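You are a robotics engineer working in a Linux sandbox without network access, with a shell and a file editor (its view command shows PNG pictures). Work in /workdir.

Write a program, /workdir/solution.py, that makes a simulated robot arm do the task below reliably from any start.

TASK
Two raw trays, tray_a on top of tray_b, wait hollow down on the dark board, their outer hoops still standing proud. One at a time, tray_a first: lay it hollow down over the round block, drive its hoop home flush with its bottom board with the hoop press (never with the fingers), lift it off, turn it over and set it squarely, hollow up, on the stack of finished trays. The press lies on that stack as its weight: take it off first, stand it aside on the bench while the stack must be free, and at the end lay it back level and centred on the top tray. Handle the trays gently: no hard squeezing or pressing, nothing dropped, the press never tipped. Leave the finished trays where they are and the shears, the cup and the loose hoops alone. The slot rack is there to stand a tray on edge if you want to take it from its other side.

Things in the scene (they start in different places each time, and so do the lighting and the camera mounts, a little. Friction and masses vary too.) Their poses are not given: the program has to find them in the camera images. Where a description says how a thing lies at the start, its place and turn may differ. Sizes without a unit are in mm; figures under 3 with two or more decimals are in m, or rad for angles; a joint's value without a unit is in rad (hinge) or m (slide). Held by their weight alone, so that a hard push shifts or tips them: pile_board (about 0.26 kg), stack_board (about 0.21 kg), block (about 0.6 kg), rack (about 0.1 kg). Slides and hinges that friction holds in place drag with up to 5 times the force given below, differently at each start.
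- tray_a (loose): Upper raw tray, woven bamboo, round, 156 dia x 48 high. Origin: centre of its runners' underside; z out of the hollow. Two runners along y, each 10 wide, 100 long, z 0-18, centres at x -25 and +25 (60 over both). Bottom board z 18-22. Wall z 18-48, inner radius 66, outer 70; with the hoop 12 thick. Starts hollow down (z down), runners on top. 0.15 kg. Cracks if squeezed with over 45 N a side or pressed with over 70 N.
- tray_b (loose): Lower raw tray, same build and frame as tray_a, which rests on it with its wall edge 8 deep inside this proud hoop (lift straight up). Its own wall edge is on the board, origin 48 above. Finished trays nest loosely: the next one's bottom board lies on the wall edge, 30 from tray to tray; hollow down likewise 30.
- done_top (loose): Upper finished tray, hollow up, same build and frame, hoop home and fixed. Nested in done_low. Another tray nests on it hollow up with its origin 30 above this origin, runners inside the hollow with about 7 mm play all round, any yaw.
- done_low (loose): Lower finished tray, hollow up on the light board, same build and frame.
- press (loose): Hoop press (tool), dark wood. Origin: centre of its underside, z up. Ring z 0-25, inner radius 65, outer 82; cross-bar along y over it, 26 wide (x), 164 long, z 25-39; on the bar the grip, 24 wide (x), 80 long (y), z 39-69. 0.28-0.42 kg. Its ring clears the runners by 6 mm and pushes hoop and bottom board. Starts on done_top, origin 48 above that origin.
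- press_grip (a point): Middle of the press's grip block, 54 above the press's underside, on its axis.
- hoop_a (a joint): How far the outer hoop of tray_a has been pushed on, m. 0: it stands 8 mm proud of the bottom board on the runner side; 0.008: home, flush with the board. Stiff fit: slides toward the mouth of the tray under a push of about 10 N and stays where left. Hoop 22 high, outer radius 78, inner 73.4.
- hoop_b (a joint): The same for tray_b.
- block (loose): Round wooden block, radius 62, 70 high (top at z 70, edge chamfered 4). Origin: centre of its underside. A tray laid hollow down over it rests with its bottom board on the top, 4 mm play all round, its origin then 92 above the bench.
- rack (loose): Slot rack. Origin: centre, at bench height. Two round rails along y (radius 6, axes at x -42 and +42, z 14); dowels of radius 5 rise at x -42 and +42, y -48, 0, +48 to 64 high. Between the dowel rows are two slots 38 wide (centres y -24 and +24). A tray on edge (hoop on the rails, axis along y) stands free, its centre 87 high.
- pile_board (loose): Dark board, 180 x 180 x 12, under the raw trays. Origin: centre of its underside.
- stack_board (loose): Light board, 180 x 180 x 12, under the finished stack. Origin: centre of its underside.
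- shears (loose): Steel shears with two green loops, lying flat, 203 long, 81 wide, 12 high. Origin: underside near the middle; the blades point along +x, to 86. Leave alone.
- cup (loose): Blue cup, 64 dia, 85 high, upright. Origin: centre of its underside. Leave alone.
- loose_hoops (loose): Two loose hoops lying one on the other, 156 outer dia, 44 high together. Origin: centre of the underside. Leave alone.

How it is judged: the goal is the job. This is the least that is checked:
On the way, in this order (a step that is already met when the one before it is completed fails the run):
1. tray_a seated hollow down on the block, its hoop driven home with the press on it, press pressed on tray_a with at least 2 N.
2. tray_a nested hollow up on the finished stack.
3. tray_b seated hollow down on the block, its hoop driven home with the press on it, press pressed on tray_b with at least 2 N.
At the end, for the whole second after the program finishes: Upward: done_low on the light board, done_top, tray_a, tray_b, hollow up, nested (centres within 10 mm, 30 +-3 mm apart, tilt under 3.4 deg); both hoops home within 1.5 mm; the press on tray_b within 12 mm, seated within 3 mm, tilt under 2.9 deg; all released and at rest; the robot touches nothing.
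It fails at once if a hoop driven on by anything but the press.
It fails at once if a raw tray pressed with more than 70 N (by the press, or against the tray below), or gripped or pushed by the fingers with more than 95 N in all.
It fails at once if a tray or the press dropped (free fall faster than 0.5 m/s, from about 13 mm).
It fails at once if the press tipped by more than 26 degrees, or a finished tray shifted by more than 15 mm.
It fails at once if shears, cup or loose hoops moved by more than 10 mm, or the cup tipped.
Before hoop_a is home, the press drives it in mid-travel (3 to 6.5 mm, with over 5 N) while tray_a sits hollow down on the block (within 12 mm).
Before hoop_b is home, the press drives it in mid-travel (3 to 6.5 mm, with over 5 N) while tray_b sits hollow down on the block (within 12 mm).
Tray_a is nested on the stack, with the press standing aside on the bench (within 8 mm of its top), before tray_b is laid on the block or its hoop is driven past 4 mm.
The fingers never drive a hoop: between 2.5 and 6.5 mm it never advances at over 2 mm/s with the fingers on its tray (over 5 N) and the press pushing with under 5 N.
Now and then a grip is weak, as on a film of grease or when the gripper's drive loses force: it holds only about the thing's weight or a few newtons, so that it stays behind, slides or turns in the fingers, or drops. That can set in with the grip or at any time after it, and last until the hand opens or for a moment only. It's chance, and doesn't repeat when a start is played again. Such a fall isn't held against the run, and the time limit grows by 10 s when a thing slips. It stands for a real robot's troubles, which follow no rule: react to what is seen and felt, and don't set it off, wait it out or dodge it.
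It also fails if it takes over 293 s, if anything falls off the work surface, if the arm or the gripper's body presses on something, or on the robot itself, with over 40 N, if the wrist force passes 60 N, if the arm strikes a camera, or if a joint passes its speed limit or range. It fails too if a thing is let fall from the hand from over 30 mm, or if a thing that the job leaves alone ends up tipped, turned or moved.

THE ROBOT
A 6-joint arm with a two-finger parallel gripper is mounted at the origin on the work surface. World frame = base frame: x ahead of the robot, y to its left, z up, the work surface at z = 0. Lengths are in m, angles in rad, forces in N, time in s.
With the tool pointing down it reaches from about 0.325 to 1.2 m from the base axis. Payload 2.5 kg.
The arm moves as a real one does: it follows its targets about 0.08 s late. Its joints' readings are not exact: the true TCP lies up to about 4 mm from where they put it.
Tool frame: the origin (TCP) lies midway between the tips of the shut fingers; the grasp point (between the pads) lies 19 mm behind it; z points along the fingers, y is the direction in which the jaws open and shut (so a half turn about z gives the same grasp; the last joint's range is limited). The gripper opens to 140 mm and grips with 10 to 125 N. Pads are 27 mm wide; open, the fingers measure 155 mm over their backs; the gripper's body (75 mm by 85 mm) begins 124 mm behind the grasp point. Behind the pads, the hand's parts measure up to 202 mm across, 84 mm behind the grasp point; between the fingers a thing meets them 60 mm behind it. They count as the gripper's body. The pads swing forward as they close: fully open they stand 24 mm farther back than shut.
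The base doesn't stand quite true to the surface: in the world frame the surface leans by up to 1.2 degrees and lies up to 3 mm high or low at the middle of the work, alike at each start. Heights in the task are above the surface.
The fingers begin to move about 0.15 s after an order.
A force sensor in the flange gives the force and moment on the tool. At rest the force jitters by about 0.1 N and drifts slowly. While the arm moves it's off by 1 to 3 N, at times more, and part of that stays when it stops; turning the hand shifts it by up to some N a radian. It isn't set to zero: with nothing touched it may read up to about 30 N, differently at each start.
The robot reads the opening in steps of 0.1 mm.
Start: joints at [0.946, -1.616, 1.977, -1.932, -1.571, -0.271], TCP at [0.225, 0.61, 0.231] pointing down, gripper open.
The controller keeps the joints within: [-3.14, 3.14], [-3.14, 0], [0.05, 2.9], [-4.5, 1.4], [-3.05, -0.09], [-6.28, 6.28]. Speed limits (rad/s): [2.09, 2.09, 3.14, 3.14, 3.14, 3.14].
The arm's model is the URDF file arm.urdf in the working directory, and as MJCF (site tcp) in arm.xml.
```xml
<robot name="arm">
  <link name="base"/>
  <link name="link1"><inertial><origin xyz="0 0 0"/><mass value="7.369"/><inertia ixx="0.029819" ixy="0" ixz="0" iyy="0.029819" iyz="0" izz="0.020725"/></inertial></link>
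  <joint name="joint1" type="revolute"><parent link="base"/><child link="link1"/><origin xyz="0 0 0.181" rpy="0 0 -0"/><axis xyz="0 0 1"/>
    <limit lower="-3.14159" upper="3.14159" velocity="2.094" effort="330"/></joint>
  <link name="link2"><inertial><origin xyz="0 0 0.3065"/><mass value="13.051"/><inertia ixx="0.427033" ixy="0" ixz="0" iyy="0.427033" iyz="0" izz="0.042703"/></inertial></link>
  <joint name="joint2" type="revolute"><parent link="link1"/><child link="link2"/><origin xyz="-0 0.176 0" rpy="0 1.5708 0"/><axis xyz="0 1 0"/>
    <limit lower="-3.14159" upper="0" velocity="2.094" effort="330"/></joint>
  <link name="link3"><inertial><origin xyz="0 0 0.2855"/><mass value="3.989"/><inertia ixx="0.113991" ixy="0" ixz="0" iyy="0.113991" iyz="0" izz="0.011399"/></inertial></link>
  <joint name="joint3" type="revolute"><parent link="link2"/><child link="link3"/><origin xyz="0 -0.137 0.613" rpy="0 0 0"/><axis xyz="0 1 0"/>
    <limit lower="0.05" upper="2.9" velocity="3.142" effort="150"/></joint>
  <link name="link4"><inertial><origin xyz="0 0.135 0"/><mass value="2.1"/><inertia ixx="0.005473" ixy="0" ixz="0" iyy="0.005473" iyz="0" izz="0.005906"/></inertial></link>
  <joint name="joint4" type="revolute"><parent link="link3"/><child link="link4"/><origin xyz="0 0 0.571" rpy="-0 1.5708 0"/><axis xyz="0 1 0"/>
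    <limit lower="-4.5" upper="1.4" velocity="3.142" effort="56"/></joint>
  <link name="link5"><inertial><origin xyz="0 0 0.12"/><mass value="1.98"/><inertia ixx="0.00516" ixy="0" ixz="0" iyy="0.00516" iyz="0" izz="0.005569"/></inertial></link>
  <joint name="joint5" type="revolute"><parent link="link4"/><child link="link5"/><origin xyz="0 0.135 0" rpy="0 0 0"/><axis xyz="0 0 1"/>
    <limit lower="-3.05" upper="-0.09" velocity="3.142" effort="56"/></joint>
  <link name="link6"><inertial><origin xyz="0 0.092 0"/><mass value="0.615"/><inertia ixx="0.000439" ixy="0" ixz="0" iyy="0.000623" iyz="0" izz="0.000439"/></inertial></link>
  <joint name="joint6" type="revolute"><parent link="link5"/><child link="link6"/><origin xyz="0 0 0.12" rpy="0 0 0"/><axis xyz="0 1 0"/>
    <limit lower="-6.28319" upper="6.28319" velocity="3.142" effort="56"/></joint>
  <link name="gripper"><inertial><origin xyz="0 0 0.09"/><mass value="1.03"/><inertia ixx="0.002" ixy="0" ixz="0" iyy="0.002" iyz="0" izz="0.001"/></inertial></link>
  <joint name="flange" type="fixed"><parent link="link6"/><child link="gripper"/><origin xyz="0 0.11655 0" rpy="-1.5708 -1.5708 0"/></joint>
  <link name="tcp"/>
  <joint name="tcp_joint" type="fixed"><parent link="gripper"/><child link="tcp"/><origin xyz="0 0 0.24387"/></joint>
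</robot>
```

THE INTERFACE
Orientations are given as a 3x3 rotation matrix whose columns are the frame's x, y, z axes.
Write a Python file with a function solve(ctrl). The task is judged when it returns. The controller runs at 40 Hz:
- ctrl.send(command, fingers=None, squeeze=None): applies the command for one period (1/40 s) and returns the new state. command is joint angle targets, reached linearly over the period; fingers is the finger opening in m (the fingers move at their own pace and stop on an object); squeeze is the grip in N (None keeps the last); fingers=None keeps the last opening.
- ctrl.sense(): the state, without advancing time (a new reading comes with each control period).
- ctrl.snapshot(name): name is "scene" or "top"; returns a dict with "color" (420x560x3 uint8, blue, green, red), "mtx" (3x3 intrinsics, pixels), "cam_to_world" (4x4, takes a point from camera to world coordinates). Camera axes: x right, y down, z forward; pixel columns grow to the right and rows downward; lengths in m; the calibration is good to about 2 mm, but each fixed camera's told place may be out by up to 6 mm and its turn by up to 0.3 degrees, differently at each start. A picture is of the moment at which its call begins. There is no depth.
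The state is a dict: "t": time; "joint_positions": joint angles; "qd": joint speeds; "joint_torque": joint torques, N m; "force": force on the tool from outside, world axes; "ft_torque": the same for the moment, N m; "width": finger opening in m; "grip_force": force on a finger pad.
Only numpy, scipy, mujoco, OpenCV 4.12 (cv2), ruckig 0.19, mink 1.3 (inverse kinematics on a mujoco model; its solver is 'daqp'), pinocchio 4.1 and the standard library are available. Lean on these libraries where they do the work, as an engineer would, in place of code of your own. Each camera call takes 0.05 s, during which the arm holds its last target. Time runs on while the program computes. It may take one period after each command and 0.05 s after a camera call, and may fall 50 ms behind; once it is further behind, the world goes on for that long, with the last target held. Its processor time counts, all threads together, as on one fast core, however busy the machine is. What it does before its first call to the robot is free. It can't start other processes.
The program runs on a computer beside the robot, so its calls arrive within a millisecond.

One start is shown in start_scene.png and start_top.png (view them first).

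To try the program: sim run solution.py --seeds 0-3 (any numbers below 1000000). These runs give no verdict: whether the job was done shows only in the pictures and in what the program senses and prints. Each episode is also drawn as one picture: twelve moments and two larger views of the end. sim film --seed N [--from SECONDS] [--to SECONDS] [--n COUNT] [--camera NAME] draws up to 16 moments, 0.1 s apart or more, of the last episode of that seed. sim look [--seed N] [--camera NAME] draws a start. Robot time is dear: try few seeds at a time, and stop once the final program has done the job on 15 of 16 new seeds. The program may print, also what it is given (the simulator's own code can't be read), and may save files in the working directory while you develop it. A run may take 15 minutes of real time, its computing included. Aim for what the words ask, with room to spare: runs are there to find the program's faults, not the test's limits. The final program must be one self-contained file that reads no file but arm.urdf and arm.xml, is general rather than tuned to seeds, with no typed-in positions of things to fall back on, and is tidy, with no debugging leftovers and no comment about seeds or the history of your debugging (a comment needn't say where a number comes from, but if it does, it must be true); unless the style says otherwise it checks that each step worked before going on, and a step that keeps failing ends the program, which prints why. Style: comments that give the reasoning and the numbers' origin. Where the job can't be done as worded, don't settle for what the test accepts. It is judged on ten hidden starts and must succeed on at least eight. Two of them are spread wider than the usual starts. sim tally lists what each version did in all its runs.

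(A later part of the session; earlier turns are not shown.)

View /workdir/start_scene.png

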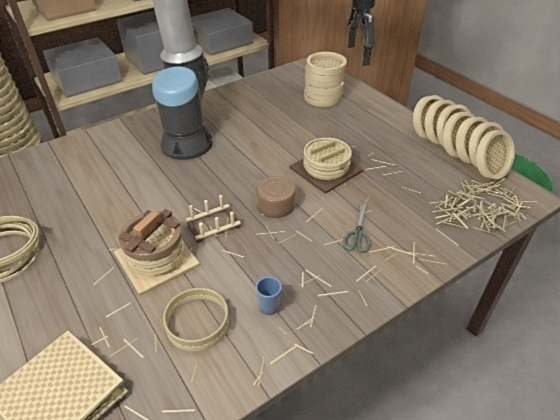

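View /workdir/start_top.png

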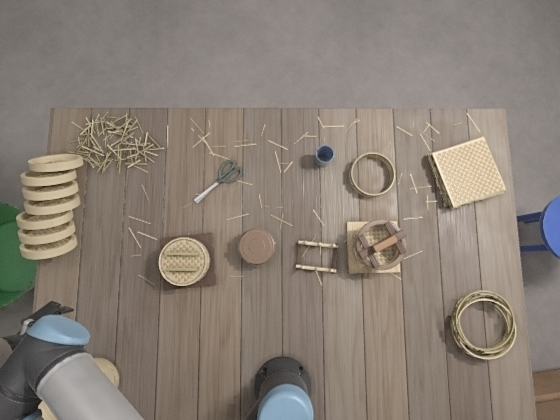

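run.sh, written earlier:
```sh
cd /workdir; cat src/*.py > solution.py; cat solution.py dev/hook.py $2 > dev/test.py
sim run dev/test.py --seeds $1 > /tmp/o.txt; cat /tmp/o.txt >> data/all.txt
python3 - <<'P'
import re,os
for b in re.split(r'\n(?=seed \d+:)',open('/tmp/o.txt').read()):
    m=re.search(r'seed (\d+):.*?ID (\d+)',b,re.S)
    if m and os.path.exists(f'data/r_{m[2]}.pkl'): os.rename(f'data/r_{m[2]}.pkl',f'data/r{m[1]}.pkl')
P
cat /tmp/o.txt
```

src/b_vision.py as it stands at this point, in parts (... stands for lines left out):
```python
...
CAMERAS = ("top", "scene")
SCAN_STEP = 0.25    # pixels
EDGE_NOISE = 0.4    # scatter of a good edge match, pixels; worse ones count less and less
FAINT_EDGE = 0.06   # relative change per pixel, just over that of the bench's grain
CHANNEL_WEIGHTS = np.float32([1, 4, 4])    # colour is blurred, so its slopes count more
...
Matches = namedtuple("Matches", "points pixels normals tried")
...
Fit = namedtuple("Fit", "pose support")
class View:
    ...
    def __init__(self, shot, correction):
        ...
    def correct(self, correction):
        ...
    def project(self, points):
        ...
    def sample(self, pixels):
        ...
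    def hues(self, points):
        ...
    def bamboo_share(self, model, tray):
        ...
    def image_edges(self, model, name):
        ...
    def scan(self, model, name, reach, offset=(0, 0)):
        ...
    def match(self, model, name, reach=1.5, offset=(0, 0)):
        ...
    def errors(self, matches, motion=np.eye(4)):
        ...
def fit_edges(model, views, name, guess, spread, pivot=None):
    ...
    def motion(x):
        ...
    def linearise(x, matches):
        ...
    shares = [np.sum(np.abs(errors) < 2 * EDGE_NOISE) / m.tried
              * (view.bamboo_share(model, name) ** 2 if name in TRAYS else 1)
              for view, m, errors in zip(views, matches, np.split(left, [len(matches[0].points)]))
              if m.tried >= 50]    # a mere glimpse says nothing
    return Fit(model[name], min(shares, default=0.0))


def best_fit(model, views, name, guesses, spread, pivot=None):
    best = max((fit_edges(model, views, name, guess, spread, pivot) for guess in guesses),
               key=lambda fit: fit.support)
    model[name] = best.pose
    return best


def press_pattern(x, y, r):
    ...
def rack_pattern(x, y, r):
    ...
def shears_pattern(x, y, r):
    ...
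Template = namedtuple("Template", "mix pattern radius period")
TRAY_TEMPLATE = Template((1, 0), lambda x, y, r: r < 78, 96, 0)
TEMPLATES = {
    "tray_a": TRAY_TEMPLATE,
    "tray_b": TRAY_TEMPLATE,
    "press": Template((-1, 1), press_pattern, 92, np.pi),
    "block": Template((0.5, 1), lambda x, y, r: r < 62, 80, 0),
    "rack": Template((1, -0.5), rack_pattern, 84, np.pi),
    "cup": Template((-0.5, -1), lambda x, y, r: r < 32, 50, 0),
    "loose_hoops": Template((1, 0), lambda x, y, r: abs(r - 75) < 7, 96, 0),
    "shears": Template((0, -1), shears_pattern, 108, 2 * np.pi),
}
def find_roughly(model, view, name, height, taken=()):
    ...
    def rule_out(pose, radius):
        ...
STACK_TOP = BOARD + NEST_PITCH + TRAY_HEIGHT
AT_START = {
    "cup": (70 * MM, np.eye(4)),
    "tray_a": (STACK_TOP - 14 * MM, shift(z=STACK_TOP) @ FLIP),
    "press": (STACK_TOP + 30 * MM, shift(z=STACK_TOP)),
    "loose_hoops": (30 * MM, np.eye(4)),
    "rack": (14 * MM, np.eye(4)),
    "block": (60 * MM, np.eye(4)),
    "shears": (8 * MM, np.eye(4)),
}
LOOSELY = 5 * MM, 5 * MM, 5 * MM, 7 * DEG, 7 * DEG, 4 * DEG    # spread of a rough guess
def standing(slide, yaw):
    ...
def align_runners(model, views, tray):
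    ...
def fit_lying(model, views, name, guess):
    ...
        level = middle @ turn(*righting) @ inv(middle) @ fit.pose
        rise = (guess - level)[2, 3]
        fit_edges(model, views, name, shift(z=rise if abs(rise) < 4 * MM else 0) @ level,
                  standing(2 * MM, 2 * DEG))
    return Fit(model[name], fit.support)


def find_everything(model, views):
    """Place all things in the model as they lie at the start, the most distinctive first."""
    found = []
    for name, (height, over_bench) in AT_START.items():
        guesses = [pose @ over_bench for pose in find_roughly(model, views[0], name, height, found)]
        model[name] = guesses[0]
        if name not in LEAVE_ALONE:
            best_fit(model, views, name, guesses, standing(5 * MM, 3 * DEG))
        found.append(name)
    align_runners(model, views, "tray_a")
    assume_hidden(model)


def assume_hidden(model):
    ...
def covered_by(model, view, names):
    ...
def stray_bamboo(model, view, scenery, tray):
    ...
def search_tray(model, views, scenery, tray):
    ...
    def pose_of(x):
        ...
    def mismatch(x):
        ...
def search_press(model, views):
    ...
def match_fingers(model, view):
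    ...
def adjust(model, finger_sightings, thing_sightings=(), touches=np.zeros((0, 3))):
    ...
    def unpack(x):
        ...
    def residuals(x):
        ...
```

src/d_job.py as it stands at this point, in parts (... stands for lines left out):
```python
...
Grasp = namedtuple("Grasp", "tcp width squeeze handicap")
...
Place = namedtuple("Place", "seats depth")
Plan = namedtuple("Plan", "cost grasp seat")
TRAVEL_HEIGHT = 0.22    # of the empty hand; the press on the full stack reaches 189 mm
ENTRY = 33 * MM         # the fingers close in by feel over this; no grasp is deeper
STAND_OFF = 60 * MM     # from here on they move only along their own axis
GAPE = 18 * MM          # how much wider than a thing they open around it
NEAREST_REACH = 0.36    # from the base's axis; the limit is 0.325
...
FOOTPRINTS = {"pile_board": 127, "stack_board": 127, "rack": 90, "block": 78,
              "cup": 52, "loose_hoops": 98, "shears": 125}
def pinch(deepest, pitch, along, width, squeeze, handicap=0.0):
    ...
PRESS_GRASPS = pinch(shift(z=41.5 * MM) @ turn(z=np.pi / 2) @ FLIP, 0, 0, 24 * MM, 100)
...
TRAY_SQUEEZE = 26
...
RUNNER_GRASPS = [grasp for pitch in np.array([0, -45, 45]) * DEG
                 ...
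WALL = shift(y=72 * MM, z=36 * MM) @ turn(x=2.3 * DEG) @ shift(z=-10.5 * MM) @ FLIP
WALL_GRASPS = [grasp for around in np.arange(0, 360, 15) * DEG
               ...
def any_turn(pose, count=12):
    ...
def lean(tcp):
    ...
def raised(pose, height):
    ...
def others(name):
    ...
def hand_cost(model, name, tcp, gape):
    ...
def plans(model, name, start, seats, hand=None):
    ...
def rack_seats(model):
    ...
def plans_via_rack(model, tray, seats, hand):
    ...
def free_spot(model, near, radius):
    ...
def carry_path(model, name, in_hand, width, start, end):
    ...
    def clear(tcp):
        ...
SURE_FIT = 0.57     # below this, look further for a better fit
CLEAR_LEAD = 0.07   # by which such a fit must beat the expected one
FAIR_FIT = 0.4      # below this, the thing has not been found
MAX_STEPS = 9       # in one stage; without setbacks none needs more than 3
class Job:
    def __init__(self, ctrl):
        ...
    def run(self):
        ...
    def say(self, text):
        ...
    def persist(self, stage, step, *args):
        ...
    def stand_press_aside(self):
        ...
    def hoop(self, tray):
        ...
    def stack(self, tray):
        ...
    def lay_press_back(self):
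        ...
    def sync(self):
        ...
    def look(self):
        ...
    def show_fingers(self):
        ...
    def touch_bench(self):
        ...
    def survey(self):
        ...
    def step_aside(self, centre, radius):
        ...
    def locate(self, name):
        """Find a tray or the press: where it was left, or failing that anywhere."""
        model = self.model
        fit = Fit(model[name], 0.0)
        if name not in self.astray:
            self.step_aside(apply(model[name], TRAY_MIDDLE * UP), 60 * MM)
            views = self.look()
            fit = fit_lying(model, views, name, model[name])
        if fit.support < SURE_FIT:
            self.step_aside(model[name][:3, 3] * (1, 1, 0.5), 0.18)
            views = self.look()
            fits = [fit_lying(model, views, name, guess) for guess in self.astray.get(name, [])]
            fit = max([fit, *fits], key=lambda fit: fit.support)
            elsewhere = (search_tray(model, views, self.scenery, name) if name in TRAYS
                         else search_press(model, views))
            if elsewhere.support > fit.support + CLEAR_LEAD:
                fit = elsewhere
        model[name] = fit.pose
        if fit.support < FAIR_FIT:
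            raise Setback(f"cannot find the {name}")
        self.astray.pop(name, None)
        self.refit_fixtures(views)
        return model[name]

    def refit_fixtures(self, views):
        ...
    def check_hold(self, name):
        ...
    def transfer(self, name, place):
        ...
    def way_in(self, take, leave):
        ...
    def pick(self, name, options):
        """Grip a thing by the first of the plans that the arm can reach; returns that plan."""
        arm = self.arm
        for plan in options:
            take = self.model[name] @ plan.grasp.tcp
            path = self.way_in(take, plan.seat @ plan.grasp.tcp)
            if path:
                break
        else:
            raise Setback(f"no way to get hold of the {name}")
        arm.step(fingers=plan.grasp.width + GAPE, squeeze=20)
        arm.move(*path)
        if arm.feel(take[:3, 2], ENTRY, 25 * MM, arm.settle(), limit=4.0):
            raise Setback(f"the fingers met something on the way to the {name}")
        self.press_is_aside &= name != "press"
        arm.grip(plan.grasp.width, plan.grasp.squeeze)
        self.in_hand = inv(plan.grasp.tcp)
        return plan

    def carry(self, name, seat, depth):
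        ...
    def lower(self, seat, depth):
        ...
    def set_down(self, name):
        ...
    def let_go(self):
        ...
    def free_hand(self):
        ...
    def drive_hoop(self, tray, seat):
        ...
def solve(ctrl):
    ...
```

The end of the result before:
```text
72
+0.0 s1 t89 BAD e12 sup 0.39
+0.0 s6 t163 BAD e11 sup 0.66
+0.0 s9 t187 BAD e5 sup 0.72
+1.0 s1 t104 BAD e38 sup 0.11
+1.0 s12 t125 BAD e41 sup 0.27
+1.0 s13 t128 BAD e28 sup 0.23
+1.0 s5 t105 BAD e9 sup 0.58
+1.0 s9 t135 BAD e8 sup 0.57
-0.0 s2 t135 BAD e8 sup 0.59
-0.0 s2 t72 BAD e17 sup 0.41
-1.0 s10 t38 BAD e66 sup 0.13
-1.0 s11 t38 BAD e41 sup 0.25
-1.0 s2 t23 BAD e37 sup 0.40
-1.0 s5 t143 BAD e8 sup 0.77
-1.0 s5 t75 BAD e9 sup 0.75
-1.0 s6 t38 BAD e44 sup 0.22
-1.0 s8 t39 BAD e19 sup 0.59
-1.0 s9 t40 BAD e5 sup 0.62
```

```bash
cd /workdir; python3 - <<'E'
def cut(a,b,new):
    global s
    i=s.index(a);j=s.index(b,i);s=s[:i]+new+s[j:]
def rep(a,b):
    global s
    assert a in s,a
    s=s.replace(a,b)
p='src/b_vision.py';s=open(p).read()
rep("def find_everything",'''def fit_around(model, views, name, guess):
    """Fit a tray or the press that may have landed askew, a few cm from `guess`."""
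    random = np.random.default_rng(0)
    for scatter in (2.5, 1.2):
        tosses = [guess @ nudge(random.normal(0, scatter, 6) * LOOSELY) for _ in range(15)]
        guess = best_fit(model, views, name, [guess, *tosses], LOOSELY).pose
    return fit_lying(model, views, name, guess)


def find_everything''')
open(p,'w').write(s)
p='src/d_job.py';s=open(p).read()
cut("            fits = [fit_lying(model, views, name, guess) for","            if elsewhere.support",'''            likely = self.astray.get(name, [model[name]])
            fit = surest([fit, *(fit_lying(model, views, name, guess) for guess in likely)])
            model[name] = last_known
            found = (search_tray(model, views, self.scenery, name) if name in TRAYS
                     else search_press(model, views))
            elsewhere = found if max(fit.support, found.support) > SURE_FIT + 0.1 else surest(
                [found, *(fit_around(model, views, name, guess) for guess in (found.pose, *likely))])
''')
rep("        fit = Fit(model[name], 0.0)\n","        last_known = model[name]\n        fit = Fit(last_known, 0.0)\n")
rep('''        self.press_is_aside &= name''','''        self.astray[name] = [self.model[name]]
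        self.press_is_aside &= name''')
open(p,'w').write(s)
p='src/b_vision.py';s=open(p).read()
cut("def best_fit","    model[name] = best.pose",'''def surest(fits):
    return max(fits, key=lambda fit: fit.support)


def best_fit(model, views, name, guesses, spread, pivot=None):
    best = surest(fit_edges(model, views, name, guess, spread, pivot) for guess in guesses)
''')
open(p,'w').write(s)
E
cat src/d_job.py
```

```bash
cd /workdir; bash dev/run.sh 11,15,16,24 dev/inject.py | grep -v 'hold press False\|s\] st\|s\] hooping\|hold tray_. False\|loc press.*tilt 0.0 sup 0...$\|touch press'; sim tally | tail -2
```

```text
# ---------------------------------------------------------------- planning

# The TCP in the thing's frame, the opening on it, the squeeze (N), and a handicap
# that makes the planner prefer others.
Grasp = namedtuple("Grasp", "tcp width squeeze handicap")
# Poses in which a thing may be set down, and how deep it enters on the way there.
Place = namedtuple("Place", "seats depth")
Plan = namedtuple("Plan", "cost grasp seat")

TRAVEL_HEIGHT = 0.22    # of the empty hand; the press on the full stack reaches 189 mm
ENTRY = 33 * MM         # the fingers close in by feel over this; no grasp is deeper
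STAND_OFF = 60 * MM     # from here on they move only along their own axis
GAPE = 18 * MM          # how much wider than a thing they open around it
NEAREST_REACH = 0.36    # from the base's axis; the limit is 0.325
# Radii (mm) to keep free: round the boards' and the rack's corners, the block with a
# tray on it, and the things to be left alone with 20 to spare.
FOOTPRINTS = {"pile_board": 127, "stack_board": 127, "rack": 90, "block": 78,
              "cup": 52, "loose_hoops": 98, "shears": 125}


def pinch(deepest, pitch, along, width, squeeze, handicap=0.0):
    """Both half-turn twins of a grasp, pitched about the jaws' axis.

    The pads' leading corner reaches the plane z = 0 of the frame `deepest`, and the
    middle of their tips lies `along` its x axis.
    """
    tip = shift(x=along, z=-PAD_WIDTH / 2 * abs(np.sin(pitch)))
    tcp = deepest @ tip @ turn(y=pitch) @ shift(z=pad_setback(width))
    return [Grasp(tcp @ turn(z=twist), width, squeeze, handicap) for twist in (0, np.pi)]


# The tips stop 2.5 mm above the bar. The squeeze must carry a push of up to 50 N by friction.
PRESS_GRASPS = pinch(shift(z=41.5 * MM) @ turn(z=np.pi / 2) @ FLIP, 0, 0, 24 * MM, 100)

# A tray is wider than the hand opens, which leaves two holds. The squeeze is well under
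# the 45 N that cracks it, as the drive can overshoot by a quarter when it catches again.
TRAY_SQUEEZE = 26
# Over both runners, 3.5 mm short of the bottom board. Pitched by 45 degrees, the
# hand can swing the tray from flat to on edge while itself staying clear of the bench.
RUNNER_GRASPS = [grasp for pitch in np.array([0, -45, 45]) * DEG
                 for grasp in pinch(shift(z=14.5 * MM) @ turn(z=np.pi / 2), pitch,
                                    PAD_WIDTH / 2 * np.sin(pitch), 60 * MM, TRAY_SQUEEZE)]
# On wall and hoop from the hollow side, 3.5 mm short of the floor. Some pitch lets the
# hand take a tray on edge from above the level, clear of neighbours and of the wrist's
# singularity. The inner pad bears on the wall beyond the hoop, so the tray settles
# about 2.3 degrees askew between the pads (as measured by the cameras). The hand comes
# in at that angle, or closing would twist the tray and drag the light rack along.
# Holds with little pitch and level with the tray's centre are preferred.
WALL = shift(y=72 * MM, z=36 * MM) @ turn(x=2.3 * DEG) @ shift(z=-10.5 * MM) @ FLIP
WALL_GRASPS = [grasp for around in np.arange(0, 360, 15) * DEG
               for pitch in np.array([0, -22, 22, -30, 30]) * DEG
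               for grasp in pinch(turn(z=around) @ WALL, pitch, 11 * MM * np.tan(pitch), 12 * MM,
                                  TRAY_SQUEEZE, handicap=4 * abs(pitch) + 6 * abs(np.cos(around)))]


def any_turn(pose, count=12):
    return [pose @ turn(z=yaw) for yaw in np.arange(count) * 2 * np.pi / count]


def lean(tcp):
    """The hand's angle from pointing straight down."""
    return np.arccos(np.clip(-tcp[2, 2], -1, 1))


def raised(pose, height):
    return shift(z=max(0.0, height - pose[2, 3])) @ pose


def others(name):
    return [other for other in THING_SHAPES if other != name]


def hand_cost(model, name, tcp, gape):
    """How awkward a hand pose is: crowded, leaning or far out. Infinite if unusable."""
    corners = list(product((-PAD_WIDTH / 2, PAD_WIDTH / 2), (-gape / 2, gape / 2), [0]))
    if lean(tcp) > 72 * DEG or apply(inv(model.bench) @ tcp, corners)[:, 2].min() < 8 * MM:
        return np.inf
    model.set_hand(tcp, gape)
    gaps = np.array([model.clearance(HAND_SHAPES, [other], 25 * MM) for other in others(name)])
    if gaps.min() < 2 * MM:
        return np.inf
    return 6 * np.sum((1 - gaps / (25 * MM)) ** 2) + lean(tcp) + np.hypot(*tcp[:2, 3])


def plans(model, name, start, seats, hand=None):
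    """The ways to take a thing from `start` to one of `seats`, best first."""
    found = []
    for grasp in PRESS_GRASPS if name == "press" else RUNNER_GRASPS + WALL_GRASPS:
        take = start @ grasp.tcp
        cost = grasp.handicap + hand_cost(model, name, take, grasp.width + GAPE)
        if cost == np.inf:
            continue
        if hand is not None:
            cost += 0.1 * angle_between(hand, take)
        for seat in seats:
            swing = angle_between(start, seat)
            if swing < 150 * DEG:
                total = cost + swing + hand_cost(model, name, seat @ grasp.tcp, grasp.width + GAPE)
                found.append(Plan(total, grasp, seat))
    return sorted((plan for plan in found if plan.cost < np.inf), key=lambda plan: plan.cost)


def rack_seats(model):
    """A tray on edge in either slot, facing either way.

    Its runners stand upright: only so do they pass between the dowels.
    """
    return [seat for facing, slot in product((0, np.pi), (-SLOT, SLOT))
            for seat in any_turn(model["rack"] @ turn(z=facing) @ shift(y=slot, z=IN_RACK)
                                 @ turn(x=np.pi / 2) @ shift(z=-TRAY_MIDDLE), 2)]


def plans_via_rack(model, tray, seats, hand):
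    """The ways to stand a tray in the rack, best first counting the way on to `seats`."""
    found = []
    for slot in rack_seats(model):
        into = plans(model, tray, model[tray], [slot], hand)
        onward = into and plans(model, tray, slot, seats)
        if onward:
            found += [plan._replace(cost=plan.cost + onward[0].cost) for plan in into]
    return sorted(found, key=lambda plan: plan.cost)


def free_spot(model, near, radius):
    """The place closest to `near` (x, y) where the bench is bare for `radius` around."""
    spots = np.mgrid[0.2:0.85:0.01, -0.42:0.421:0.01].reshape(2, -1).T    # the work area
    room = np.min([np.linalg.norm(spots - model[name][:2, 3], axis=1) - extent * MM
                   for name, extent in FOOTPRINTS.items()], axis=0)
    spots = spots[(room > radius) & (np.linalg.norm(spots, axis=1) > NEAREST_REACH)]
    if not len(spots):
        raise GiveUp("no room on the bench")
    return model.bench @ shift(*spots[np.argmin(np.linalg.norm(spots - near, axis=1))])


def carry_path(model, name, in_hand, width, start, end):
    """TCP waypoints from `start` to `end`, as low as is clear, so that a fall is short."""
    was = model[name]

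    def clear(tcp):
        model.set_hand(tcp, width)
        model[name] = tcp @ in_hand
        return model.clearance([name, *HAND_SHAPES], others(name), 14 * MM) >= 14 * MM

    lowest = min(start[2, 3], end[2, 3])
    for height in np.arange(lowest, lowest + 0.2, 10 * MM):
        a, b = raised(start, height), raised(end, height)
        if all(clear(between(a, b, share)) for share in np.linspace(0.04, 0.96, 24)):
            break
    model[name] = was
    return a, b, end


# --------------------------------------------------------------------- job

# In recorded pictures right poses had a support of 0.6 to 0.85, wrong ones mostly 0.3 to 0.55.
SURE_FIT = 0.57     # below this, look further for a better fit
CLEAR_LEAD = 0.07   # by which such a fit must beat the expected one
FAIR_FIT = 0.4      # below this, the thing has not been found
MAX_STEPS = 9       # in one stage; without setbacks none needs more than 3


class Job:
    def __init__(self, ctrl):
        self.model = Model()
        self.ctrl = ctrl
        self.arm = Arm(ctrl)
        self.corrections = {camera: np.zeros(6) for camera in CAMERAS}
        self.eyes = []            # where the cameras are
        self.scenery = []         # per camera, the bamboo other than the raw trays
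        self.stack_top = "done_top"
        self.press_spot = None
        self.press_is_aside = False
        self.astray = {}          # things not properly set down: where each may well be
        self.in_hand = None       # the held thing's pose in the TCP frame

    def run(self):
        self.survey()
        # Near the block, with 35 mm to spare round the press's 82.
        self.press_spot = free_spot(self.model, self.model["block"][:2, 3], 117 * MM)
        self.persist("standing the press aside", self.stand_press_aside)
        for tray in TRAYS:
            self.persist(f"hooping {tray}", self.hoop, tray)
            self.persist("standing the press aside", self.stand_press_aside)
            self.persist(f"stacking {tray}", self.stack, tray)
        self.persist("laying the press back", self.lay_press_back)

    def say(self, text):
        print(f"[{self.arm.state['t']:5.1f} s] {text}")

    def persist(self, stage, step, *args):
        """Repeat a step, which looks first and returns True once it sees the stage done."""
        self.say(stage)
        reason = "the result never looked right"
        for _ in range(MAX_STEPS):
            try:
                if step(*args):
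                    return
            except Setback as setback:
                reason = str(setback)
                self.say(f"setback: {reason}")
                self.free_hand()
        raise GiveUp(f"{stage} keeps failing: {reason}")

    # ---- stages

    def stand_press_aside(self):
        model = self.model
        seats = any_turn(self.press_spot)
        if self.arm.held_width is not None:    # straight from driving a hoop
            self.carry("press", min(seats, key=lambda s: angle_between(model["press"], s)), 0.0)
            self.set_down("press")
            return False
        _, above, tilt = misfit(self.locate("press"), model.bench)
        room = model.clearance(["press"], others("press"), 30 * MM)
        self.press_is_aside = above < 5 * MM and tilt < 3 * DEG and room > 25 * MM
        if not self.press_is_aside:
            self.transfer("press", Place(seats, 0.0))
        return self.press_is_aside

    def hoop(self, tray):
        model = self.model
        if not self.press_is_aside:    # after a setback it may lie anywhere
            self.stand_press_aside()
            return False
        pose = self.locate(tray)
        # Runners along the rack's rails: the tray will later only need tipping up.
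        lined_up = shift(*(model["block"] - model["rack"])[:3, 3]) @ model["rack"]
        seat = lined_up @ shift(z=ON_BLOCK) @ FLIP
        aside, _, tilt = misfit(pose, seat)
        above = (pose - seat)[2, 3]    # it looks too low if a fall has pushed its hoop on
        if aside > 9 * MM or above > 5 * MM or tilt > 4 * DEG:
            self.transfer(tray, Place(any_turn(seat, 2), HOLLOW_DEPTH))
            return False
        model[tray] = shift(z=-above) @ pose
        self.locate("press")
        on_hoop = model[tray] @ shift(z=RUNNER_HEIGHT - HOOP_TRAVEL) @ FLIP
        plan = self.pick("press", plans(model, "press", model["press"], any_turn(on_hoop),
                                        self.arm.target))
        self.carry("press", plan.seat, RUNNER_HEIGHT - HOOP_TRAVEL)
        self.drive_hoop(tray, plan.seat)
        return True

    def stack(self, tray):
        pose = self.locate(tray)
        seat = self.model[self.stack_top] @ shift(z=NEST_PITCH)
        aside, above, tilt = misfit(pose, seat)
        if aside < 8 * MM and above < 4 * MM and tilt < 3 * DEG:
            self.stack_top = tray
            return True
        self.transfer(tray, Place(any_turn(seat), RUNNER_HEIGHT))
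        return False

    def lay_press_back(self):
        seat = self.model[self.stack_top] @ shift(z=TRAY_HEIGHT)
        aside, above, tilt = misfit(self.locate("press"), seat)
        if aside < 6 * MM and above < 4 * MM and tilt < 2.5 * DEG:
            return True
        self.transfer("press", Place(any_turn(seat), 0.0))
        return False

    # ---- seeing

    def sync(self):
        state = self.arm.state
        self.model.set_robot(state["joint_positions"], self.arm.tcp(), state["width"])

    def look(self):
        self.arm.wait(0.2)
        self.sync()
        shots = [self.ctrl.snapshot(camera) for camera in CAMERAS]
        return [View(shot, self.corrections[camera]) for camera, shot in zip(CAMERAS, shots)]

    def show_fingers(self):
        """Show the finger tips to the cameras across the workspace; returns the sightings.

        The hand leans, or the wrist would hide it from the top camera. It leans both
        forward and sideways, so that an error in the tips' length partly cancels.
        """
        model, arm = self.model, self.arm
        forward, sideways = turn(y=-0.8) @ DOWN, turn(x=-0.8) @ turn(z=np.pi / 2) @ DOWN
        arm.step(fingers=40 * MM, squeeze=20)
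        stops = []
        for x, y, hand in ((0.40, 0.30, sideways), (0.42, -0.05, sideways), (0.62, -0.30, forward),
                           (0.72, 0.00, forward), (0.62, 0.32, forward)):
            arm.move(shift(x, y, TRAVEL_HEIGHT - 0.02) @ hand)
            for camera, view in zip(CAMERAS, self.look()):
                stops.append((camera, view, match_fingers(model, view), arm.state, arm.tcp()))
        adjust(model, [(camera, view, m) for camera, view, found, *_ in stops for m in found])
        # With the cameras nearly right, a second, narrow search mends stray matches.
        sightings = []
        for camera, view, _, state, tcp in stops:
            model.set_robot(state["joint_positions"], tcp, state["width"])
            sightings += [(camera, view, view.match(model, finger)) for finger in FINGERS]
        return sightings

    def touch_bench(self):
        """Three well-spread points of the bench, felt with the finger tips.

        The things stand in a row, so the pictures alone leave the lean across it open.
        """
        arm, points = self.arm, []
        for near in ((0.75, 0.05), (0.35, -0.3), (0.35, 0.3)):
            over = shift(*free_spot(self.model, near, 60 * MM)[:3, 3] + 14 * MM * UP) @ DOWN
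            arm.move(raised(arm.target, TRAVEL_HEIGHT), raised(over, TRAVEL_HEIGHT), over)
            if not arm.feel(-UP, 30 * MM, 8 * MM, arm.settle()):
                raise GiveUp("the bench is not where the cameras put it")
            points.append(apply(arm.tcp(), -pad_setback(arm.state["width"]) * UP))
        arm.move(raised(arm.target, TRAVEL_HEIGHT))
        return np.array(points)

    def survey(self):
        """Calibrate, and find everything in the pictures taken before the arm moved in."""
        model = self.model
        views = self.look()
        self.eyes = [view.eye for view in views]
        robot_at_start = self.arm.joints, self.arm.tcp(), self.arm.state["width"]
        fingers = self.show_fingers()
        for view, correction in zip(views, adjust(model, fingers).values()):
            view.correct(correction)
        model.set_robot(*robot_at_start)
        find_everything(model, views)
        touches = self.touch_bench()

        model.set_robot(*robot_at_start)
        names = [name for name in AT_START if name not in LEAVE_ALONE]
        for _ in range(2):
            fits = [fit_edges(model, views, name, model[name], standing(3 * MM, 3 * DEG))
                    for name in names]
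            things = [(camera, view, view.match(model, name, 2), name)
                      for name in names for camera, view in zip(CAMERAS, views)]
            self.corrections = adjust(model, fingers, things, touches)
            assume_hidden(model)
        for name, fit in zip(names, fits):
            if fit.support < FAIR_FIT:
                raise GiveUp(f"cannot make out the {name}")
        self.scenery = [view.bamboo & ~covered_by(model, view, TRAYS) for view in views]

    def step_aside(self, centre, radius):
        """Move the empty hand just far enough for both cameras to see around `centre`."""
        model, arm = self.model, self.arm
        self.sync()
        angles = np.arange(8) * np.pi / 4
        points = np.vstack([centre, centre + radius * np.c_[np.cos(angles), np.sin(angles),
                                                            0 * angles]])
        if not model.robot_hides(points, self.eyes):
            return
        here = raised(arm.target, TRAVEL_HEIGHT)
        heading = np.arctan2(here[1, 1], here[0, 1]) - np.pi / 2
        stops = [shift(x, y, here[2, 3]) @ turn(z=heading) @ FLIP
                 for x, y in product(np.arange(0.28, 0.7, 0.08), np.arange(-0.6, 0.61, 0.06))
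                 if np.hypot(x, y) > NEAREST_REACH]
        for stop in sorted(stops, key=lambda pose: np.linalg.norm((pose - here)[:3, 3])):
            joints = arm.solve(stop, arm.joints)
            if joints is not None:
                model.set_robot(joints, stop, arm.state["width"])
                if not model.robot_hides(points, self.eyes) and arm.trace([here, stop]) is not None:
                    arm.move(here, stop)
                    return

    def locate(self, name):
        """Find a tray or the press: where it was left, or failing that anywhere."""
        model = self.model
        last_known = model[name]
        fit = Fit(last_known, 0.0)
        if name not in self.astray:
            self.step_aside(apply(model[name], TRAY_MIDDLE * UP), 60 * MM)
            views = self.look()
            fit = fit_lying(model, views, name, model[name])
        if fit.support < SURE_FIT:
            self.step_aside(model[name][:3, 3] * (1, 1, 0.5), 0.18)
            views = self.look()
            likely = self.astray.get(name, [model[name]])
            fit = surest([fit, *(fit_lying(model, views, name, guess) for guess in likely)])
            model[name] = last_known
            found = (search_tray(model, views, self.scenery, name) if name in TRAYS
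                     else search_press(model, views))
            elsewhere = found if max(fit.support, found.support) > SURE_FIT + 0.1 else surest(
                [found, *(fit_around(model, views, name, guess) for guess in (found.pose, *likely))])
            if elsewhere.support > fit.support + CLEAR_LEAD:
                fit = elsewhere
        model[name] = fit.pose
        if fit.support < FAIR_FIT:
            raise Setback(f"cannot find the {name}")
        self.astray.pop(name, None)
        self.refit_fixtures(views)
        return model[name]

    def refit_fixtures(self, views):
        """Rack, block and stack stand loose, so follow any that is in plain view."""
        model = self.model
        for fixture, yaw in (("rack", 2 * DEG), ("block", 0), ("done_top", 0)):
            was = model[fixture]
            covered = any(np.linalg.norm((model[name] - was)[:2, 3]) < 90 * MM
                          for name in (*TRAYS, "press"))
            if not covered and not model.robot_hides(apply(was, DRUM[::8] * 50 * MM), self.eyes):
                unmoved = fit_edges(model, views, fixture, was, standing(0, 0))
                moved = fit_edges(model, views, fixture, was, standing(4 * MM, yaw))
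                if moved.support < max(SURE_FIT, unmoved.support + 0.03):
                    model[fixture] = was

    def check_hold(self, name):
        """See whether the thing has slid or turned in the fingers, and note it if so."""
        model = self.model
        views = self.look()
        tcp = self.arm.tcp()
        expected, pads = tcp @ self.in_hand, tcp @ shift(z=-10 * MM)
        # Flat pads let it slide along them and turn about the jaws' axis (y), little else.
        spread = 2 * MM, 1 * MM, 2 * MM, 1.5 * DEG, 3 * DEG, 1 * DEG
        fit = fit_edges(model, views, name, expected, spread, pads)
        if fit.support < SURE_FIT:
            downhill = unit(tcp[2, 1] * tcp[:3, 1] - UP)
            turned = [pads @ turn(y=pitch * DEG) @ inv(pads) @ expected
                      for pitch in range(-40, 41, 8)]
            guesses = [shift(*sag * MM * downhill) @ pose
                       for pose in turned for sag in range(0, 49, 8)]    # half a runner
            slid = best_fit(model, views, name, guesses, spread, pads)
            if slid.support > fit.support + CLEAR_LEAD:
                fit = slid
        aside, above, tilt = misfit(fit.pose, expected)
        moved = fit.support >= FAIR_FIT and (max(aside, above) > 2 * MM or tilt > 2 * DEG)
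        model[name] = fit.pose if moved else expected
        self.in_hand = inv(tcp) @ model[name]
        return moved

    # ---- handling

    def transfer(self, name, place):
        """Take a thing to its place, or to the rack if it has to be turned over first."""
        model, hand = self.model, self.arm.target
        options, depth = plans(model, name, model[name], place.seats, hand), place.depth
        if not options and name in TRAYS:
            options, depth = plans_via_rack(model, name, place.seats, hand), RACK_DEPTH
        self.carry(name, self.pick(name, options).seat, depth)
        self.set_down(name)

    def way_in(self, take, leave):
        """Waypoints up to the grasp `take` from which `leave` is in reach too, or None."""
        stand_off = take @ shift(z=-STAND_OFF)
        start, over = raised(self.arm.target, TRAVEL_HEIGHT), raised(stand_off, TRAVEL_HEIGHT)
        detours = [[]]
        if angle_between(start, over) > 80 * DEG:    # the other way round, to unwind the wrist
            halfway = between(start, over, 0.5)
            detours.append([halfway @ turn(z=np.pi)])
        for detour in detours:
            path = [start, *detour, over, stand_off, take @ shift(z=-ENTRY)]
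            traced = self.arm.trace([*path, leave], samples=3)
            if traced is not None and np.abs(traced[-2:, -1, 5]).max() < 5:    # of 6.28
                return path
        return None

    def pick(self, name, options):
        """Grip a thing by the first of the plans that the arm can reach; returns that plan."""
        arm = self.arm
        for plan in options:
            take = self.model[name] @ plan.grasp.tcp
            path = self.way_in(take, plan.seat @ plan.grasp.tcp)
            if path:
                break
        else:
            raise Setback(f"no way to get hold of the {name}")
        arm.step(fingers=plan.grasp.width + GAPE, squeeze=20)
        arm.move(*path)
        if arm.feel(take[:3, 2], ENTRY, 25 * MM, arm.settle(), limit=4.0):
            raise Setback(f"the fingers met something on the way to the {name}")
        self.astray[name] = [self.model[name]]
        self.press_is_aside &= name != "press"
        arm.grip(plan.grasp.width, plan.grasp.squeeze)
        self.in_hand = inv(plan.grasp.tcp)
        return plan

    def carry(self, name, seat, depth):
        """Lift the held thing straight out, carry it over `seat` and lower it into it."""
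        model, arm = self.model, self.arm
        self.astray[name] = [model[name], seat]
        on_edge = abs(model[name][2, 2]) < 0.5
        hover = shift(z=depth + 22 * MM) @ seat
        try:
            arm.move(shift(z=(RACK_DEPTH if on_edge else HOLLOW_DEPTH) + 8 * MM) @ arm.target)
            self.check_hold(name)
            arm.check_grip()    # better put back here than lost on the way
            arm.move(*carry_path(model, name, self.in_hand, arm.held_width, arm.target,
                                 hover @ inv(self.in_hand)))
            # If it catches: look and try again, then a little to each side.
            for aim in np.array([(0, 0), (0, 0), (0, 3), (0, -3), (3, 0), (-3, 0)]) * MM:
                for _ in range(3):
                    if not self.check_hold(name):
                        break
                    arm.move(hover @ inv(self.in_hand))
                short = self.lower(shift(*aim) @ seat, depth)
                if short < 5 * MM:
                    return
                self.say(f"the {name} caught {short / MM:.0f} mm above its place")
                arm.move(hover @ inv(self.in_hand))
            raise Setback(f"the {name} will not go into its place")
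        finally:
            model[name] = arm.tcp() @ self.in_hand

    def lower(self, seat, depth):
        """Lower the held thing until it touches; returns how far above `seat` that was."""
        arm, seated = self.arm, seat @ inv(self.in_hand)
        arm.move(shift(z=depth + 8 * MM) @ seated)
        zero = arm.settle()
        if not (arm.feel(-UP, depth + 4 * MM, 20 * MM, zero)
                or arm.feel(-UP, 18 * MM, 5 * MM, zero)):
            raise Setback("nothing was there to set it on")
        return (arm.tcp() - seated)[2, 3]

    def set_down(self, name):
        self.let_go()
        _, self.model[name] = self.astray.pop(name)

    def let_go(self):
        arm = self.arm
        arm.release(arm.state["width"] + GAPE)
        back = arm.target @ shift(z=-STAND_OFF)
        arm.move(back, raised(back, TRAVEL_HEIGHT))

    def free_hand(self):
        """After a setback: rest whatever is still held on what lies below, and back away."""
        arm = self.arm
        try:
            if arm.held_width is not None:
                arm.move(shift(z=3 * MM) @ arm.target)
                arm.feel(-UP, arm.target[2, 3], 15 * MM, arm.settle())
        except Setback as setback:
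            self.say(f"setback: {setback}")
        self.let_go()

    def drive_hoop(self, tray, seat):
        """Push the press, which rests on the hoop at `seat`, until the bottom board stops it.

        The hoop may drag with 10 to 50 N, while the wrist takes 60 and the tray 70. So
        up to 52 N is allowed over the first 6 mm, which shows the drag, and after that
        only 12 N more than the drag. The speed falls as the force nears what is allowed,
        slowly enough for the lagging arm to stop against the board without overshoot.
        """
        arm, most = self.arm, 52.0
        # A hoop that is partly driven already is met below the seat.
        proud = max(arm.tcp()[2, 3], (seat @ inv(self.in_hand))[2, 3])
        arm.move(shift(z=1 * MM) @ arm.target)
        zero = arm.settle()
        drag, allowed, stalled = [10.0], most, 0.0
        for _ in range(round(25 / DT)):
            force = arm.state["force"] - zero
            push, travel = np.linalg.norm(force), proud - arm.tcp()[2, 3]
            self.model.set_hoop(tray, travel)
            if travel > HOOP_TRAVEL + 5 * MM:
                raise Setback("the fingers slid down the press")
            if travel > 6 * MM:
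                allowed = min(most, np.percentile(drag, 80) + 12)
            elif push > 8:
                drag.append(push)
            speed = np.clip(0.12 * MM * (allowed + 1 - push), -2 * MM, 3 * MM)
            give = 0.1 * MM * force[:2]    # yield sideways, so as not to shove the block
            arm.step(shift(*give * DT, -speed * DT) @ arm.target)
            stalled = stalled + DT if push > allowed - 1.5 else 0.0
            if stalled > 0.3:
                break
        else:
            raise Setback("the press never came to a stop")
        if travel < HOOP_TRAVEL - 1.5 * MM:
            raise Setback(f"the hoop stuck after {travel / MM:.1f} mm")
        self.model.set_hoop(tray, HOOP_TRAVEL)
        self.model["press"] = arm.tcp() @ self.in_hand
        self.say(f"hoop driven {travel / MM:.1f} mm, stopped firm under {push:.0f} N")


def solve(ctrl):
    cv2.setNumThreads(1)    # every thread's time is charged to the robot's clock
    job = Job(ctrl)
    try:
        job.run()
        job.say("done")
    except (GiveUp, Setback) as reason:
        job.say(f"giving up: {reason}")
```

```text
seed 11: ran (216.17 s, 11.34 s of it while the program computed)
  peaks (forces smoothed over 0.04 s; joint_speed as a share of its limit): {'wrist_N': 19.31, 'joint_speed': 0.57}
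  printed:
       24.9 bench [ 12.1 -13.1 999.8  -5.6] ('cup', [778.0, -106.0]) ('tray_', [438.0, -385.0]) ('press', [418.0, 373.0]) ('loose', [698.0, -262.0]) ('rack', [442.0, -69.0]) ('block', [419.0, 109.0]) ('shear', [682.0, 258.0])
       38.7 loc tray_a [ 437.1 -384.4   94.8] d [-0.4  0.2  0. ] tilt 0.0 sup 0.74
       44.5 hold tray_a True sup 0.49 [0.3 1.7 1.2] [ 1.7 -0.3  0.2] w 58.7 f 26
       46.2 INJECTED
       48.6 hold tray_a True sup 0.82 [-0.7 -1.3  2.7] [-2.6  0.6  0. ] w 58.7 f 26
       52.7 touch tray_a -0.8
       54.9 loc tray_a [417.7 109.8  90. ] d [-0.2 -0.4 -0. ] tilt 0.0 sup 0.79
    [ 60.1 s] setback: the grip is weak, 15 N
       62.7 loc press [626.4  20.4   1.8] d [-1.4 -0.5 -0. ] tilt 0.0 sup 0.88 ('done_top', [-2.7, 0.9])
       63.4 loc tray_a [417.7 109.8  90. ] d [ 0.1 -0.   0. ] tilt 0.0 sup 0.78
    [ 78.9 s] hoop driven 7.5 mm, stopped firm under 23 N
       87.2 loc tray_a [417.8 110.   90. ] d [ 0.   0.2 -0. ] tilt 0.0 sup 0.83
       96.0 hold tray_a True sup 0.71 [-0.4 -3.4  1. ] [-0.7 -0.2 -0. ] w 58.5 f 26
       100.4 touch tray_a 1.5
       102.1 loc tray_a [434.1  -9.2  86.8] d [-0.8  1.4 -0.1] tilt 1.2 sup 0.73
       108.7 hold tray_a True sup 0.77 [-1.5 -3.2  0.9] [-0.7  0.7  2.6] w 11.9 f 24
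       109.5 INJECTED
       111.9 hold tray_a True sup 0.44 [ 0.4 -5.4 -0.1] [-2.  -0.3  0.3] w 11.8 f 28
       116.9 touch tray_a 1.2
       119.2 loc tray_a [413.7 372.1  66.6] d [-1.6 -1.1  0. ] tilt 0.0 sup 0.73 ('rack', [2.9, 11.7])
       119.6 loc tray_b [ 438.1 -385.1   64.8] d [ 0.2 -0.1  0. ] tilt 0.0 sup 0.76 ('rack', [0.0, 1.5])
       132.1 touch tray_b 0.2
       134.4 loc tray_b [415.7 109.4  90. ] d [-2.1 -0.9 -0. ] tilt 0.0 sup 0.75
       142.2 hold press True sup 0.79 [-1.8 -1.   0.6] [-1.3  0.7 -0.1] w 20.0 f 98
    [150.8 s] hoop driven 8.5 mm, stopped firm under 22 N
       158.6 loc tray_b [415.8 109.5  90. ] d [ 0.1  0.1 -0. ] tilt 0.0 sup 0.88
       167.6 hold tray_b True sup 0.73 [-0.2 -3.4  1. ] [-0.7 -0.3 -0. ] w 58.5 f 26
       171.9 touch tray_b 1.5
       173.6 loc tray_b [430.5   3.2  87. ] d [-0.8  1.8  0.3] tilt 0.9 sup 0.75
       180.3 hold tray_b True sup 0.68 [-1.1 -3.8  0.7] [-1.1  0.5  2.6] w 11.8 f 24
       181.9 INJECTED
    [182.2 s] setback: it slipped out of the fingers
       184.4 loc tray_b [505.5 227.6  -3.2] d [  88.5  -55.3 -141.3] tilt 22.3 sup 0.55 ('rack', [0.2, -1.9])
       191.2 hold tray_b True sup 0.72 [-2.  -0.5 -1. ] [-0.2  0.9 -0.1] w 10.5 f 24
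    [194.5 s] the tray_b caught 16 mm above its place
    [196.6 s] the tray_b caught 16 mm above its place
       200.0 touch tray_b -0.1
       202.1 loc tray_b [411.9 374.4  96.6] d [-1.4  2.   0. ] tilt 0.0 sup 0.75
    [202.1 s] laying the press back
       210.8 hold press True sup 0.85 [-2.  -1.5  0.2] [-1.3  1.1  0. ] w 20.0 f 98
    [214.6 s] done
    ID 3926223
seed 15: ran (218.6 s, 13.07 s of it while the program computed)
  peaks (forces smoothed over 0.04 s; joint_speed as a share of its limit): {'wrist_N': 19.2, 'joint_speed': 0.56}
  printed:
       24.8 bench [ 11.8 -13.1 999.8  -5.4] ('cup', [730.0, -142.0]) ('tray_', [488.0, -299.0]) ('press', [559.0, 318.0]) ('loose', [734.0, -298.0]) ('rack', [588.0, -113.0]) ('block', [516.0, 65.0]) ('shear', [762.0, 254.0])
       37.7 loc tray_a [ 487.7 -298.6   94.3] d [-0.1  0.1  0. ] tilt 0.0 sup 0.82
       49.2 touch tray_a 0.3
       51.6 loc tray_a [514.5  65.6  91.9] d [-0.6 -0.4 -0. ] tilt 0.0 sup 0.77
    [ 67.6 s] hoop driven 7.5 mm, stopped firm under 23 N
       74.9 loc tray_a [514.4  65.8  91.9] d [-0.1  0.2 -0. ] tilt 0.0 sup 0.75
       84.4 hold tray_a True sup 0.68 [-0.6 -2.9  0.5] [-0.4  0.1 -0.4] w 58.5 f 26
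       89.1 touch tray_a -0.4
       90.8 loc tray_a [593.2 -54.5  87.6] d [ 0.6  0.4 -1.8] tilt 1.4 sup 0.76
       97.0 hold tray_a True sup 0.74 [ 0.8 -2.2  0.6] [ 0.4 -0.3 -1.7] w 10.4 f 24
       98.7 INJECTED
    [ 99.0 s] setback: it slipped out of the fingers
       101.1 loc tray_a [560.8 184.3  61.7] d [ -7.3 -51.6 -66.6] tilt 12.6 sup 0.61 ('done_top', [-0.6, 5.4])
       112.6 touch tray_a 0.9
       114.7 loc tray_a [558.5 321.6  69. ] d [-0.2 -0.9  0. ] tilt 0.0 sup 0.69
       115.2 loc tray_b [ 488.  -299.1   64.3] d [-0.2  0.   0. ] tilt 0.0 sup 0.86
       126.8 touch tray_b 0.2
       129.2 loc tray_b [514.5  65.8  91.9] d [-0.6 -0.2 -0. ] tilt 0.0 sup 0.78
    [145.3 s] hoop driven 7.5 mm, stopped firm under 23 N
       152.5 loc tray_b [514.4  65.9  91.9] d [-0.1  0.1 -0. ] tilt 0.0 sup 0.78
       160.7 INJECTED
    [160.9 s] setback: it slipped out of the fingers
       163.4 loc tray_b [566.5 -39.4 111.3] d [ -4.2 -17.4 -60.8] tilt 72.0 sup 0.68
       171.1 INJECTED
    [171.4 s] setback: it slipped out of the fingers
       173.7 loc tray_b [595.1 -37.4  98.1] d [ 28.1   3.8 -67.4] tilt 24.0 sup 0.76
       184.2 hold tray_b True sup 0.77 [-0.   2.1 -0.1] [ 0.2  0.4 -0.3] w 58.5 f 26
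       188.4 touch tray_b 1.7
       190.1 loc tray_b [ 588.2 -123.7   88.9] d [ 1.8 -3.1 -1.2] tilt 4.2 sup 0.75
       199.5 hold tray_b True sup 0.69 [ 0.2 -1.6  2.6] [-0.9 -0.5 -0.3] w 10.4 f 23
       202.7 touch tray_b 0.6
       205.0 loc tray_b [557.8 322.8  99. ] d [-0.4  0.8 -0. ] tilt 0.0 sup 0.70 ('rack', [2.6, -1.3])
    [205.0 s] laying the press back
    [217.1 s] done
    ID 3931272
seed 16: ran (202.22 s, 11.0 s of it while the program computed)
  peaks (forces smoothed over 0.04 s; joint_speed as a share of its limit): {'wrist_N': 19.65, 'joint_speed': 0.56}
  printed:
       25.0 bench [ 11.8 -12.8 999.8  -5.4] ('cup', [754.0, -162.0]) ('tray_', [520.0, 278.0]) ('press', [461.0, -342.0]) ('loose', [690.0, -290.0]) ('rack', [454.0, 84.0]) ('block', [515.0, -82.0]) ('shear', [762.0, 302.0])
       38.9 loc press [660.3  48.6   1.8] d [ 0.3 -1.5  0. ] tilt 0.0 sup 0.90 ('done_top', [-2.8, 0.3])
       40.0 loc tray_a [520.3 277.7  87.2] d [-0.2  0.2  0. ] tilt 0.0 sup 0.76
       50.9 touch tray_a 0.1
       53.2 loc tray_a [513.8 -79.7  93.7] d [-0.3  1.4 -0. ] tilt 0.0 sup 0.71
    [ 68.7 s] hoop driven 7.6 mm, stopped firm under 23 N
       76.6 loc tray_a [513.5 -79.6  93.7] d [-0.3  0.1 -0. ] tilt 0.0 sup 0.84
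       83.6 INJECTED
    [ 83.9 s] setback: it slipped out of the fingers
       86.1 loc tray_a [514.6 -80.8  93.7] d [  8.6 -21.8 -65.8] tilt 11.2 sup 0.76
       96.0 hold tray_a True sup 0.70 [-0.1 -2.7  0.3] [-0.1  0.3 -0.3] w 58.8 f 26
       100.6 touch tray_a -0.1
       102.3 loc tray_a [452.1  96.2  85.3] d [-0.2  0.9 -0.5] tilt 0.5 sup 0.69
       109.2 hold tray_a True sup 0.67 [ 1.7 -2.5  0.9] [-0.  -0.7 -1.8] w 10.5 f 24
       114.8 touch tray_a 0.0
       117.1 loc tray_a [ 457.2 -343.5   76.4] d [-0.9 -1.7 -0. ] tilt 0.0 sup 0.59
       117.5 loc tray_b [520.9 277.5  57.2] d [0.1 0.3 0. ] tilt 0.0 sup 0.69
       129.0 touch tray_b 0.5
       131.3 loc tray_b [512.8 -80.6  93.7] d [-0.5  0.5  0. ] tilt 0.0 sup 0.75
       137.2 hold press True sup 0.87 [-2.1 -0.1 -0.7] [0.  1.3 0.1] w 20.0 f 98
    [147.3 s] hoop driven 8.5 mm, stopped firm under 23 N
       155.0 loc tray_b [512.5 -80.5  93.7] d [-0.3  0.1 -0. ] tilt 0.0 sup 0.83
       163.8 hold tray_b True sup 0.74 [-0.2 -2.5  0.3] [-0.3 -0.2 -0.2] w 58.5 f 26
       168.4 touch tray_b 0.1
       170.1 loc tray_b [452.4  95.5  85.1] d [ 0.1  0.8 -0.6] tilt 0.7 sup 0.71
       176.9 hold tray_b True sup 0.69 [ 2.3 -3.6  0.3] [-0.2 -0.7 -2.4] w 10.6 f 25
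       182.4 touch tray_b 0.7
       185.4 loc tray_b [ 455.9 -344.7  106.4] d [-0.9 -1.6 -0. ] tilt 0.0 sup 0.63
    [185.4 s] laying the press back
    [200.6 s] done
    ID 3966446
seed 24: ran (213.52 s, 8.72 s of it while the program computed)
  peaks (forces smoothed over 0.04 s; joint_speed as a share of its limit): {'wrist_N': 19.86, 'joint_speed': 0.58}
  printed:
       25.2 bench [ 11.8 -13.  999.8  -5.4] ('cup', [774.0, -118.0]) ('tray_', [465.0, 310.0]) ('press', [450.0, -301.0]) ('loose', [742.0, -250.0]) ('rack', [419.0, 110.0]) ('block', [560.0, -59.0]) ('shear', [746.0, 270.0])
       26.5 loc press [ 449.6 -301.2   93.8] d [ 0.  -0.1 -0. ] tilt 0.0 sup 0.85 ('block', [-1.5, -0.0])
       40.0 loc tray_a [464.7 310.   86.1] d [-0.  -0.1 -0. ] tilt 0.0 sup 0.80
       50.8 touch tray_a 0.1
       53.1 loc tray_a [556.9 -56.8  93.9] d [-0.6  0.6 -0. ] tilt 0.0 sup 0.70
    [ 69.3 s] hoop driven 7.8 mm, stopped firm under 23 N
       77.8 loc tray_a [557.  -56.9  93.9] d [ 0.2 -0.1 -0. ] tilt 0.0 sup 0.68
       84.8 INJECTED
    [ 85.1 s] setback: it slipped out of the fingers
       87.3 loc tray_a [551.1 -44.4 103.7] d [ 25.1 -11.5 -67.4] tilt 28.3 sup 0.84
       97.3 hold tray_a True sup 0.79 [-0.5 -2.6 -0.9] [-0.9  0.1  0.5] w 58.5 f 26
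       102.3 touch tray_a -1.8
       104.0 loc tray_a [419.9 120.5  84.1] d [ 0.6  0.8 -0.9] tilt 0.3 sup 0.75
       111.0 hold tray_a True sup 0.73 [ 0.9 -3.   0.3] [-0.2 -0.4 -2.1] w 10.8 f 25
       112.1 INJECTED
       113.8 hold tray_a True sup 0.66 [-1.7 -3.3 -2.3] [-3.   1.9 -0.3] w 11.8 f 26
       114.5 hold tray_a True sup 0.80 [-1.6 -2.1  0.4] [-5.   2.8  0.3] w 11.8 f 26
       118.3 touch tray_a -0.7
       120.5 loc tray_a [ 449.7 -300.5   75.8] d [-0.1  0.8 -0. ] tilt 0.0 sup 0.67
       120.9 loc tray_b [465.3 309.1  56.1] d [ 0.2 -0.6 -0. ] tilt 0.0 sup 0.84
       128.7 INJECTED
    [128.9 s] setback: it slipped out of the fingers
       131.2 loc tray_b [530.   79.   70.5] d [-16.2  90.7 -68.7] tilt 23.1 sup 0.73 ('block', [0.9, 1.1])
       142.7 touch tray_b -0.3
       145.0 loc tray_b [557.7 -56.5  93.9] d [-0.7 -0.2 -0. ] tilt 0.0 sup 0.73 ('rack', [0.3, -1.5])
    [161.2 s] hoop driven 8.1 mm, stopped firm under 22 N
       169.7 loc tray_b [557.8 -56.5  93.9] d [ 0.1 -0.1 -0. ] tilt 0.0 sup 0.78
       178.5 hold tray_b True sup 0.68 [ 0.5  3.7 -0. ] [ 1.6 -0.4 -0.6] w 58.7 f 26
       183.3 touch tray_b -0.5
       185.0 loc tray_b [402.1  52.9  84.4] d [-1.7 -1.3 -1.2] tilt 1.9 sup 0.68 ('block', [-1.0, -1.4])
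       197.8 touch tray_b 0.7
       199.2 loc tray_b [ 449.8 -297.6  105.8] d [ 0.5  2.5 -0. ] tilt 0.0 sup 0.65 ('rack', [-1.2, 0.2])
    [199.2 s] laying the press back
    [212.0 s] done
    ID 4078361
seed 11 drawn, picture: /workdir/pics/film_62_11.png
seed 15 drawn, picture: /workdir/pics/film_62_15.png
seed 16 drawn, picture: /workdir/pics/film_62_16.png
seed 24 drawn, picture: /workdir/pics/film_62_24.png
4 run
version 11, dev/test.py: 4 runs, on seeds 11,15-16,24; peak wrist force 20 N, highest fall 32 mm, largest shift of a thing to be left alone 12 mm
The program as it stands hasn't run.
```

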